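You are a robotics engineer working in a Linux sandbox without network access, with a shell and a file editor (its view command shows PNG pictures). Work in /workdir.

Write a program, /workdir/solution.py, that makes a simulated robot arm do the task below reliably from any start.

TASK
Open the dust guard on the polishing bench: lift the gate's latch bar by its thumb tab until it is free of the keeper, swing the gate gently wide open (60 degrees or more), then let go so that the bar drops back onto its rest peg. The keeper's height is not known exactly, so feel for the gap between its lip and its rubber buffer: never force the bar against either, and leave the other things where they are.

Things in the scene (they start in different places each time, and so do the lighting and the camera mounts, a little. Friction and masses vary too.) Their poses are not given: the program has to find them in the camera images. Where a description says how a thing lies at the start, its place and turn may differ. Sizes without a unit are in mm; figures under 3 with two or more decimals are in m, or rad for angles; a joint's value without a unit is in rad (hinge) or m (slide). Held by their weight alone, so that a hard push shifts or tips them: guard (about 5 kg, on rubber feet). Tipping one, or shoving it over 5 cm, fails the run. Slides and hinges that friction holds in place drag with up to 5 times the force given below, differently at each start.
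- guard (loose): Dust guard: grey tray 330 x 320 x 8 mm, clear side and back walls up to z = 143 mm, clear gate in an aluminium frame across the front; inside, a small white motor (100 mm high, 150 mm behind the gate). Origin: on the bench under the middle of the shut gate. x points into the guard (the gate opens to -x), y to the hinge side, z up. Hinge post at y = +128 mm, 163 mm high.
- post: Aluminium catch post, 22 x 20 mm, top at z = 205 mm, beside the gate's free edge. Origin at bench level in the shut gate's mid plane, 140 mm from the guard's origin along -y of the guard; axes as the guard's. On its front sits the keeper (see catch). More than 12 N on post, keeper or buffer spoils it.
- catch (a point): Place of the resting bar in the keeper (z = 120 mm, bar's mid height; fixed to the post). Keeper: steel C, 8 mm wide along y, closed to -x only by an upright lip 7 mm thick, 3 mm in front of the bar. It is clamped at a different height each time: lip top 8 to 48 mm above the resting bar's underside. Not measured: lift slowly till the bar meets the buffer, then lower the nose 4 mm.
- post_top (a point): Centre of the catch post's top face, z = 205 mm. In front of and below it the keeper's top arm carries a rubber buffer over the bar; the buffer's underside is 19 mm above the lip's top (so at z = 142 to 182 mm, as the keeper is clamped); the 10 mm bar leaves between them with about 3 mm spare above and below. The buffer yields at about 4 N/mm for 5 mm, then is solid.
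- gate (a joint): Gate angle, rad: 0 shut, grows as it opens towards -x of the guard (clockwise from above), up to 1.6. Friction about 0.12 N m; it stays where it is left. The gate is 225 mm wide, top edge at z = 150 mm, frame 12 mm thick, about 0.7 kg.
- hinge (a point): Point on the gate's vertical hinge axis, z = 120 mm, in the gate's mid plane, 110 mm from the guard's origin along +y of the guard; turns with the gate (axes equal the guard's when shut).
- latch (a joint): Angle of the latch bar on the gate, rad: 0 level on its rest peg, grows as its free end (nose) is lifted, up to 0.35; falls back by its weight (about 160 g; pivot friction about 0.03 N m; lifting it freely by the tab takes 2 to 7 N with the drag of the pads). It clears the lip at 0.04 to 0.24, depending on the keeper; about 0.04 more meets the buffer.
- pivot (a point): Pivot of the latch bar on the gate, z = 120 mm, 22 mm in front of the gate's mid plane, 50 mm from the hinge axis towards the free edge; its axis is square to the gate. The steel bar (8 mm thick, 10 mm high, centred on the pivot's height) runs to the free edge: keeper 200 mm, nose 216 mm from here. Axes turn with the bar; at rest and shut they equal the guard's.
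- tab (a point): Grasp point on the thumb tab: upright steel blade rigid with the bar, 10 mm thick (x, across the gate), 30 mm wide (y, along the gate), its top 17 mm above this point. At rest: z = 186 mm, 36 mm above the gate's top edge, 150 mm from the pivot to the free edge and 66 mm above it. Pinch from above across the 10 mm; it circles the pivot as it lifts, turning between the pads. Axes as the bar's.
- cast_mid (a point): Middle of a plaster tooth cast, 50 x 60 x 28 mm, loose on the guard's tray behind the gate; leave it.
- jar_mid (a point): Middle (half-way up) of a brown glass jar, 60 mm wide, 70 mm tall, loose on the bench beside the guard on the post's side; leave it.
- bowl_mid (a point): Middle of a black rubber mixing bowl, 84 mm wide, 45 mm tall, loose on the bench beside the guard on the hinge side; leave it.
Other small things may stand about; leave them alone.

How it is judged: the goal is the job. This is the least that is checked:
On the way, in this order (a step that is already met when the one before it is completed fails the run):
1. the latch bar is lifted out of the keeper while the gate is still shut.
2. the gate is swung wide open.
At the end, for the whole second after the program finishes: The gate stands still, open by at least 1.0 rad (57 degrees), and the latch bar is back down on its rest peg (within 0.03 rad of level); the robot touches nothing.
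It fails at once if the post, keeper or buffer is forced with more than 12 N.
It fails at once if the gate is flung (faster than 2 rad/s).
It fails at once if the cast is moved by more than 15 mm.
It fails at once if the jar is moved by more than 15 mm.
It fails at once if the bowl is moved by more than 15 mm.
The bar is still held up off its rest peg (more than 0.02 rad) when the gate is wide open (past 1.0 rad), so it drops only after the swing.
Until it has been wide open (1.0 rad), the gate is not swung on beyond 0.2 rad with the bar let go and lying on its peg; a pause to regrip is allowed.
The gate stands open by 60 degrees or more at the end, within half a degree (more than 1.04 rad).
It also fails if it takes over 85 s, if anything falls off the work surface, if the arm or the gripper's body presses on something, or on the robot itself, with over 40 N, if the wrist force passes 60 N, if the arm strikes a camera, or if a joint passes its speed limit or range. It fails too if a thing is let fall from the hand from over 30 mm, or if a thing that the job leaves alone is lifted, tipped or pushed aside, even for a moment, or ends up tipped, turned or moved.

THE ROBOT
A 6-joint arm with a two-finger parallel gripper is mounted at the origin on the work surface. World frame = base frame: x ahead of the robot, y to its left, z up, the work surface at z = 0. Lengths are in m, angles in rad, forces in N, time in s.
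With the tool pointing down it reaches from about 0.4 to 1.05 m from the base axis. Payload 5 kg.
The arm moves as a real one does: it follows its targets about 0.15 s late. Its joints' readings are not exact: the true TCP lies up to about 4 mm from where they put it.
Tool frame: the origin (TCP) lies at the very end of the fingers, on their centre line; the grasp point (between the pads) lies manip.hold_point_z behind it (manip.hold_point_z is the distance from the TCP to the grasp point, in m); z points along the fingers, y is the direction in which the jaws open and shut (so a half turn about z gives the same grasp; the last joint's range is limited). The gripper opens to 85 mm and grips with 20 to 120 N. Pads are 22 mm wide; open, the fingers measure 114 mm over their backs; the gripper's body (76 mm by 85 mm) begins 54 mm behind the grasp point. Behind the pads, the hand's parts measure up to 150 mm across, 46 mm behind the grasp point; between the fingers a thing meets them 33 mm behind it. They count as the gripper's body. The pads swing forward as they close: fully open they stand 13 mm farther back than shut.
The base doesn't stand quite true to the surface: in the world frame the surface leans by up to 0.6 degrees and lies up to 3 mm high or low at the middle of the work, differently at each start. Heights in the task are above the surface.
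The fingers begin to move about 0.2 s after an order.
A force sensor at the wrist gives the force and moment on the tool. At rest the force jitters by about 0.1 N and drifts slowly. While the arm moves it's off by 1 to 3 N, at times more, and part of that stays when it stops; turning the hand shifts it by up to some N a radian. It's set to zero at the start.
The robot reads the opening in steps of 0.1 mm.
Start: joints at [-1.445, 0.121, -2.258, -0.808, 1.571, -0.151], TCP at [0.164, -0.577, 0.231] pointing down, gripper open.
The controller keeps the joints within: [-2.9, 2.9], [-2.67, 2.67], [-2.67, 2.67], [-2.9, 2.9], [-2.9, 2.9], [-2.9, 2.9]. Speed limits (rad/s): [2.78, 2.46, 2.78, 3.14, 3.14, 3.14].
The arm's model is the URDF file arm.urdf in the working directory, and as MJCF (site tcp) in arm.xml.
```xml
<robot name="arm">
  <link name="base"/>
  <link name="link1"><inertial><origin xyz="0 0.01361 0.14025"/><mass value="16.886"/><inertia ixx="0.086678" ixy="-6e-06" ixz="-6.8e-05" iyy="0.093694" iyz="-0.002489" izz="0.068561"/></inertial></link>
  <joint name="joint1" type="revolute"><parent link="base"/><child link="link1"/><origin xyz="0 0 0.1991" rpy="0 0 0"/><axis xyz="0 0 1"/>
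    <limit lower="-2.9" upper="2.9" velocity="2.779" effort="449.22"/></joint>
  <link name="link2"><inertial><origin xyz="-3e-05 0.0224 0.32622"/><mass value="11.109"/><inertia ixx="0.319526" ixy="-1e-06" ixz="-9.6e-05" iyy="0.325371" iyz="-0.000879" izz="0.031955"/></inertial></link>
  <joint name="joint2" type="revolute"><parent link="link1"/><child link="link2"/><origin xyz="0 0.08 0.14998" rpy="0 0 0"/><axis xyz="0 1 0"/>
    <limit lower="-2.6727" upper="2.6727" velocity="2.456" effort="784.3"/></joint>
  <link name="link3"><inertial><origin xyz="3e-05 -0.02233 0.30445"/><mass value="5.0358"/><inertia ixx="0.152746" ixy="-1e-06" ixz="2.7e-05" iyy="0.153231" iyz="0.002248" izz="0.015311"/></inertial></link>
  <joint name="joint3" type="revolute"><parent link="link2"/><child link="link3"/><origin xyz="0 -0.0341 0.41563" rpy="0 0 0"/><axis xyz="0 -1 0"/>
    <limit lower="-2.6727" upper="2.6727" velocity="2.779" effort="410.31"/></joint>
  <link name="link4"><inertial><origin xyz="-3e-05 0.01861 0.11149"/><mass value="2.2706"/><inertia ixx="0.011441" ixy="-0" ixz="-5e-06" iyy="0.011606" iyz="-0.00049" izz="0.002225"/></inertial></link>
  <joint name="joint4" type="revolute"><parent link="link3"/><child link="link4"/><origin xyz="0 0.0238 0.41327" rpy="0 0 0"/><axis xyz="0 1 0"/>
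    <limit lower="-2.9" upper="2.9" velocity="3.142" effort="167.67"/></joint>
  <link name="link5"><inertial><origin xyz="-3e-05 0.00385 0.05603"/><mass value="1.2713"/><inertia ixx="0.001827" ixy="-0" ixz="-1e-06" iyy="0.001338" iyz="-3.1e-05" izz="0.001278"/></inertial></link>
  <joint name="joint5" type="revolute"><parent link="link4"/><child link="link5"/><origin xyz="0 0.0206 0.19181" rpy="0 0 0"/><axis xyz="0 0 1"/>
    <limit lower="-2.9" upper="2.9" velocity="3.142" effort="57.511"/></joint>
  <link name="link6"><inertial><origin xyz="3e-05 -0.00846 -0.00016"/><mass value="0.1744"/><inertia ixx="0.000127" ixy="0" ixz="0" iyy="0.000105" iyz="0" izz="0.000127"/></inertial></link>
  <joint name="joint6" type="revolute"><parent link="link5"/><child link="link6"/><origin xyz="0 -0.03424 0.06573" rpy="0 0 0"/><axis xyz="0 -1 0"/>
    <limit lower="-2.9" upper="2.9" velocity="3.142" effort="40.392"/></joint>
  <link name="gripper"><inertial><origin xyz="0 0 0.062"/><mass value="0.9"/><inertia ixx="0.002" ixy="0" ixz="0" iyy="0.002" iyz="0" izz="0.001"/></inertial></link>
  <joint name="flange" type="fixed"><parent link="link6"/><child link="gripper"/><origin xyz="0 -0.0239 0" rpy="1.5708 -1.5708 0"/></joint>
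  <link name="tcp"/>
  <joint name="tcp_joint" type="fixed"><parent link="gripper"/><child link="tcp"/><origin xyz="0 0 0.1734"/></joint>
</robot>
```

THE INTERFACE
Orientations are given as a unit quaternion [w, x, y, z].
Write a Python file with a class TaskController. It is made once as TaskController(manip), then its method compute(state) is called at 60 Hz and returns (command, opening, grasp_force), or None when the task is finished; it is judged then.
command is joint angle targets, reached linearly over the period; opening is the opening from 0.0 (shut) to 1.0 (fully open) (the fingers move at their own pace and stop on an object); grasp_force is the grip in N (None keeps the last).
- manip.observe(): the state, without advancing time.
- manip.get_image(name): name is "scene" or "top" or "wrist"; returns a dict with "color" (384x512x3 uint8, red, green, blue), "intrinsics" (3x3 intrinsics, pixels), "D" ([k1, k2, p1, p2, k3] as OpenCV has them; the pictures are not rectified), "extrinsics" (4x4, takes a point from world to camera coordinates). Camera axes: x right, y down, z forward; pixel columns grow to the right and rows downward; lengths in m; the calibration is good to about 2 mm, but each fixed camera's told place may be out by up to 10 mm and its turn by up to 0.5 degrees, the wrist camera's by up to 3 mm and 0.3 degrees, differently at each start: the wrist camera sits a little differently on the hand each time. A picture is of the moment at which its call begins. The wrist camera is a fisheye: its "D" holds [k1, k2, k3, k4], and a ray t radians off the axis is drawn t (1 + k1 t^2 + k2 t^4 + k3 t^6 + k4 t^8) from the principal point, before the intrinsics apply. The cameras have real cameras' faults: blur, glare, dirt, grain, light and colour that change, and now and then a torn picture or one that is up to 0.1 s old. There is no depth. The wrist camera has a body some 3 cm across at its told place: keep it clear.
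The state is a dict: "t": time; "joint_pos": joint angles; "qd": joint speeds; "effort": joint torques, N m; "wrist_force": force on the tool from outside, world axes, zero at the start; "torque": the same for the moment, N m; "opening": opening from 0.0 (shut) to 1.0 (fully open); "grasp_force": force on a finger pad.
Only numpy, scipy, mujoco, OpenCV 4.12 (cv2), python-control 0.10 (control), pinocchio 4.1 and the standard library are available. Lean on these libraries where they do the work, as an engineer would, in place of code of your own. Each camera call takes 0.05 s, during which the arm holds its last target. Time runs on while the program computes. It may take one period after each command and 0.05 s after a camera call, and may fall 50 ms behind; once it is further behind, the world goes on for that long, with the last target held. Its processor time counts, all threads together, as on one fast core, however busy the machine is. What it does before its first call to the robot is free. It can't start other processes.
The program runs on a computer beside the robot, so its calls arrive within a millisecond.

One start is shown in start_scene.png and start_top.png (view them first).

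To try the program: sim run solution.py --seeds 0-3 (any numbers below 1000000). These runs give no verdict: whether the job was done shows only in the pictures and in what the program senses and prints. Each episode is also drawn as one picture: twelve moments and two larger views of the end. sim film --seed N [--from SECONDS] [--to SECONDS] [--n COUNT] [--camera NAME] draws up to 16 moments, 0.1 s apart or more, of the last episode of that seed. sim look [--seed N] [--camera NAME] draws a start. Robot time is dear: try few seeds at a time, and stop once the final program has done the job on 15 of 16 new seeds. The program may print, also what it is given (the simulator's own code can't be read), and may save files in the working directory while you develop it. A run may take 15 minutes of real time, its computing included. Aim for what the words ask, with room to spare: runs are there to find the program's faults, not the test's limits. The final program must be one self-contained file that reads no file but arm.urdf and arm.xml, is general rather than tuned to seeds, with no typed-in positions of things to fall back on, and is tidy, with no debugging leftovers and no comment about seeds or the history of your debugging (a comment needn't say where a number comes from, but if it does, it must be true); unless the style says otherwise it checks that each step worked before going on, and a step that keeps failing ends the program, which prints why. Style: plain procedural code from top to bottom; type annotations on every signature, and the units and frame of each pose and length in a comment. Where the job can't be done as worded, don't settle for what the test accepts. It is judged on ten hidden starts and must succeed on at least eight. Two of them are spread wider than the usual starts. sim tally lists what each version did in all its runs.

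View /workdir/start_scene.png

View /workdir/start_top.png

```bash
cd /workdir; ls -la; cat arm.xml; sim --help; nproc; python -V
```

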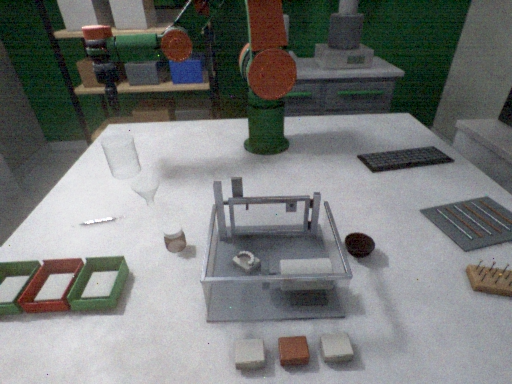

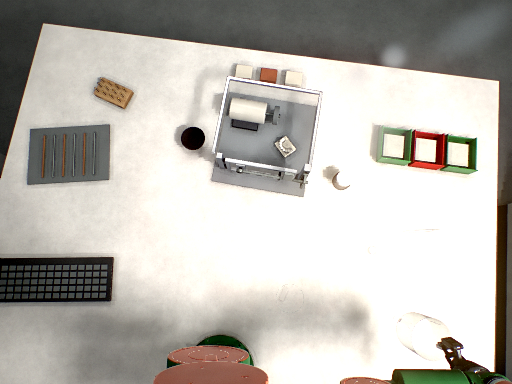

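```text
total 592
drwxr-xr-x  3 agent agent   4096 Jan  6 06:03 .
drwxr-xr-x 23 root  root    4096 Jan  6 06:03 ..
-rw-r--r--  1 agent agent   3063 Jan  1  1970 arm.urdf
-rw-r--r--  1 agent agent   2095 Jan  1  1970 arm.xml
drwxr-xr-x  2 agent agent   4096 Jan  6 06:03 pics
-rw-r--r--  1 agent agent 345034 Jan  1  1970 start_scene.png
-rw-r--r--  1 agent agent 234400 Jan  1  1970 start_top.png
<mujoco model="arm">
  <compiler angle="radian" eulerseq="XYZ"/>
  <worldbody>
    <body name="link1" pos="0 0 0.1991" euler="0 0 0">
      <joint name="joint1" axis="0 0 1" range="-2.9 2.9" armature="20.9"/>
      <inertial pos="0 0.01361 0.14025" mass="16.886" fullinertia="0.086678 0.093694 0.068561 -6e-06 -6.8e-05 -0.002489"/>
      <body name="link2" pos="0 0.08 0.14998" euler="0 0 0">
        <joint name="joint2" axis="0 1 0" range="-2.6727 2.6727" armature="64"/>
        <inertial pos="-3e-05 0.0224 0.32622" mass="11.109" fullinertia="0.319526 0.325371 0.031955 -1e-06 -9.6e-05 -0.000879"/>
        <body name="link3" pos="0 -0.0341 0.41563" euler="0 0 0">
          <joint name="joint3" axis="0 -1 0" range="-2.6727 2.6727" armature="19.4"/>
          <inertial pos="3e-05 -0.02233 0.30445" mass="5.0358" fullinertia="0.152746 0.153231 0.015311 -1e-06 2.7e-05 0.002248"/>
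          <body name="link4" pos="0 0.0238 0.41327" euler="0 0 0">
            <joint name="joint4" axis="0 1 0" range="-2.9 2.9" armature="2.44"/>
            <inertial pos="-3e-05 0.01861 0.11149" mass="2.2706" fullinertia="0.011441 0.011606 0.002225 -0 -5e-06 -0.00049"/>
            <body name="link5" pos="0 0.0206 0.19181" euler="0 0 0">
              <joint name="joint5" axis="0 0 1" range="-2.9 2.9" armature="0.493"/>
              <inertial pos="-3e-05 0.00385 0.05603" mass="1.2713" fullinertia="0.001827 0.001338 0.001278 -0 -1e-06 -3.1e-05"/>
              <body name="link6" pos="0 -0.03424 0.06573" euler="0 0 0">
                <joint name="joint6" axis="0 -1 0" range="-2.9 2.9" armature="0.334"/>
                <inertial pos="3e-05 -0.00846 -0.00016" mass="0.1744" fullinertia="0.000127 0.000105 0.000127 0 0 0"/>
                <body name="gripper" pos="0 -0.0239 0" euler="1.5708 -1.5708 0">
                  <inertial pos="0 0 0.062" mass="0.9" diaginertia="0.002 0.002 0.001"/>
                  <site name="tcp" pos="0 0 0.1734"/>
                </body>
              </body>
            </body>
          </body>
        </body>
      </body>
    </body>
  </worldbody>
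</mujoco>usage: sim [-h] {run,look,film,tally} ...

positional arguments:
  {run,look,film,tally}

options:
  -h, --help            show this help message and exit
4
Python 3.13.15
```

```bash
cd /workdir; sim run --help; sim look --help; sim film --help; sim tally; for s in 1 2 3; do sim look --seed $s; done; sim look --seed 1 --camera wrist; ls pics; python -c "import PIL, matplotlib"
```

```text
usage: sim run [-h] [--seeds SEEDS] [--film] program

positional arguments:
  program

options:
  -h, --help     show this help message and exit
  --seeds SEEDS
  --film
usage: sim look [-h] [--seed SEED] [--camera CAMERA]

options:
  -h, --help       show this help message and exit
  --seed SEED
  --camera CAMERA
usage: sim film [-h] [--seed SEED] [--from START] [--to STOP] [--n N]
                [--camera CAMERA]

options:
  -h, --help       show this help message and exit
  --seed SEED
  --from START
  --to STOP
  --n N
  --camera CAMERA
no runs yet
picture: /workdir/pics/look_1.png
picture: /workdir/pics/look_2.png
picture: /workdir/pics/look_3.png
picture: /workdir/pics/look_4.png
look_1.png
look_2.png
look_3.png
look_4.png
```

View /workdir/pics/look_1.png

View /workdir/pics/look_2.png

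View /workdir/pics/look_3.png

View /workdir/pics/look_4.png

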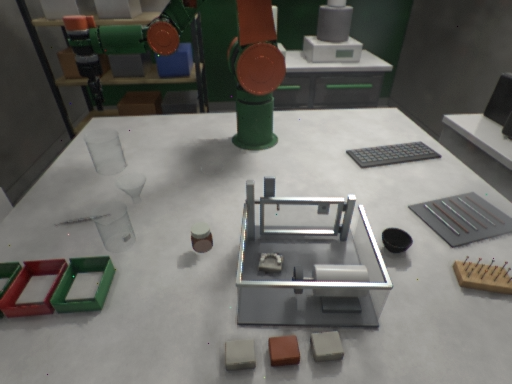

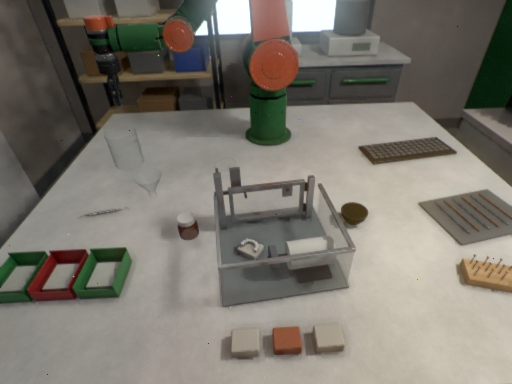

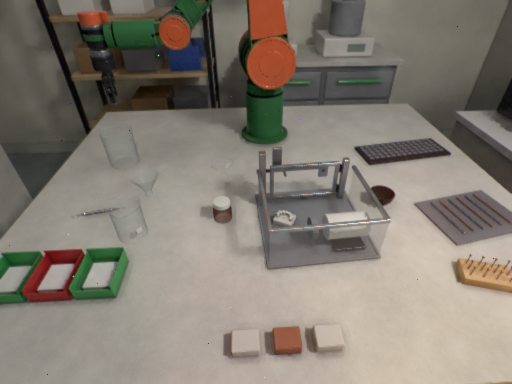

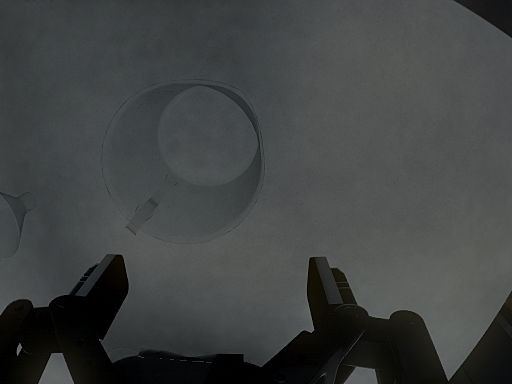

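```bash
cd /workdir; mkdir -p dev data; cat > dev/probe0.py <<'E'
import numpy as np, mujoco, pickle, time
class TaskController:
    def __init__(s, manip):
        s.m=manip
        print([a for a in dir(manip) if not a.startswith('_')], manip.hold_point_z)
        s.M=mujoco.MjModel.from_xml_path('arm.xml'); s.D=mujoco.MjData(s.M)
        s.g=s.run()
    def fk(s,q):
        s.D.qpos[:]=q; mujoco.mj_kinematics(s.M,s.D); mujoco.mj_comPos(s.M,s.D)
        T=np.eye(4); T[:3,:3]=s.D.site_xmat[0].reshape(3,3); T[:3,3]=s.D.site_xpos[0]; return T
    def run(s):
        st=s.m.observe(); print(st)
        T=s.fk(st['joint_pos']); print(T)
        out={}
        for n in ('scene','top','wrist'):
            im=s.m.get_image(n); out[n]=im
            print(n,{k:v for k,v in im.items() if k!='color'}); print(np.linalg.inv(im['extrinsics']))
        print(np.linalg.inv(T)@np.linalg.inv(out['wrist']['extrinsics']))
        pickle.dump(out,open('data/p0.pkl','wb'))
        yield None
    def compute(s,state):
        return next(s.g)
E
sim run dev/probe0.py --seeds 1
```

```text
seed 1: ran (1.45 s)
  peaks (forces smoothed over 0.04 s; joint_speed as a share of its limit): {'wrist_N': 0.04, 'joint_speed': 0.0}
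  printed:
    ['PlanningError', 'get_image', 'hold_point_z', 'observe'] 0.0187
    {'t': 0.0, 'joint_pos': array([-1.44510194,  0.1212753 , -2.25866995, -0.8082562 ,  1.57080139,
           -0.15109664]), 'qd': array([-3.84307438e-04,  2.10564255e-04, -1.31239874e-03,  6.60043875e-05,
            1.44480033e-03,  1.51750823e-03]), 'effort': array([  0.39656604, -52.47272973,  31.74085661, -10.00508008,
             0.06463724,   0.05810024]), 'wrist_force': array([0., 0., 0.]), 'torque': array([0.01470146, 0.00980041, 0.00553967]), 'grasp_force': 0.0, 'opening': 0.9993208430913348}
    [[ 2.73266641e-01 -9.61938320e-01 -1.03355667e-04  1.63907358e-01]
     [-9.61937922e-01 -2.73266623e-01  8.87322963e-04 -5.76821549e-01]
     [-8.81793614e-04 -1.43054031e-04 -9.99999601e-01  2.30803903e-01]
     [ 0.00000000e+00  0.00000000e+00  0.00000000e+00  1.00000000e+00]]
    scene {'intrinsics': array([[313.32 ,   0.   , 261.556],
           [  0.   , 312.928, 193.364],
           [  0.   ,   0.   ,   1.   ]]), 'D': array([-0.05285,  0.06207,  0.00023,  0.00036, -0.02104]), 'extrinsics': array([[ 0.0958057 ,  0.99537602,  0.00691692, -0.02788735],
           [ 0.58201799, -0.05037973, -0.81161379, -0.25466148],
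           [-0.80751243,  0.081783  , -0.58415342,  1.45620436],
           [ 0.        ,  0.        ,  0.        ,  1.        ]])}
    [[ 0.0958057   0.58201799 -0.80751243  1.32679245]
     [ 0.99537602 -0.05037973  0.081783   -0.10416415]
     [ 0.00691692 -0.81161379 -0.58415342  0.64415289]
     [ 0.          0.          0.          1.        ]]
    top {'intrinsics': array([[391.672,   0.   , 253.028],
           [  0.   , 391.672, 173.652],
           [  0.   ,   0.   ,   1.   ]]), 'D': array([0., 0., 0., 0., 0.]), 'extrinsics': array([[-0.03912832, -0.99918194, -0.01021847, -0.00821352],
           [-0.97680083,  0.04040261, -0.210304  ,  0.62840226],
           [ 0.21054482,  0.00175257, -0.97758264,  1.21863406],
           [ 0.        ,  0.        ,  0.        ,  1.        ]])}
    [[-0.03912832 -0.97680083  0.21054482  0.35692538]
     [-0.99918194  0.04040261  0.00175257 -0.03573163]
     [-0.01021847 -0.210304   -0.97758264  1.32338707]
     [ 0.          0.          0.          1.        ]]
    wrist {'intrinsics': array([[335.44,   0.  , 255.5 ],
           [  0.  , 335.2 , 191.5 ],
           [  0.  ,   0.  ,   1.  ]]), 'D': array([-0.012,  0.   ,  0.   ,  0.   ]), 'extrinsics': array([[-0.9618475 , -0.27358311,  0.00128958, -0.01696367],
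           [-0.25921544,  0.91282182,  0.31553712,  0.52920079],
           [-0.08750279,  0.30316431, -0.94891236,  0.56964274],
           [ 0.        ,  0.        ,  0.        ,  1.        ]])}
    [[-0.9618475  -0.25921544 -0.08750279  0.17070587]
     [-0.27358311  0.91282182  0.30316431 -0.66040236]
     [ 0.00128958  0.31553712 -0.94891236  0.37358042]
     [ 0.          0.          0.          1.        ]]
    [[ 3.27991817e-04 -9.49191099e-01 -3.14700097e-01  8.21314601e-02]
     [ 9.99998920e-01 -1.39615400e-04  1.46333974e-03  1.62796675e-02]
     [-1.43292604e-03 -3.14700237e-01  9.49190027e-01 -1.42851324e-01]
     [ 0.00000000e+00  0.00000000e+00  0.00000000e+00  1.00000000e+00]]
1 run
```

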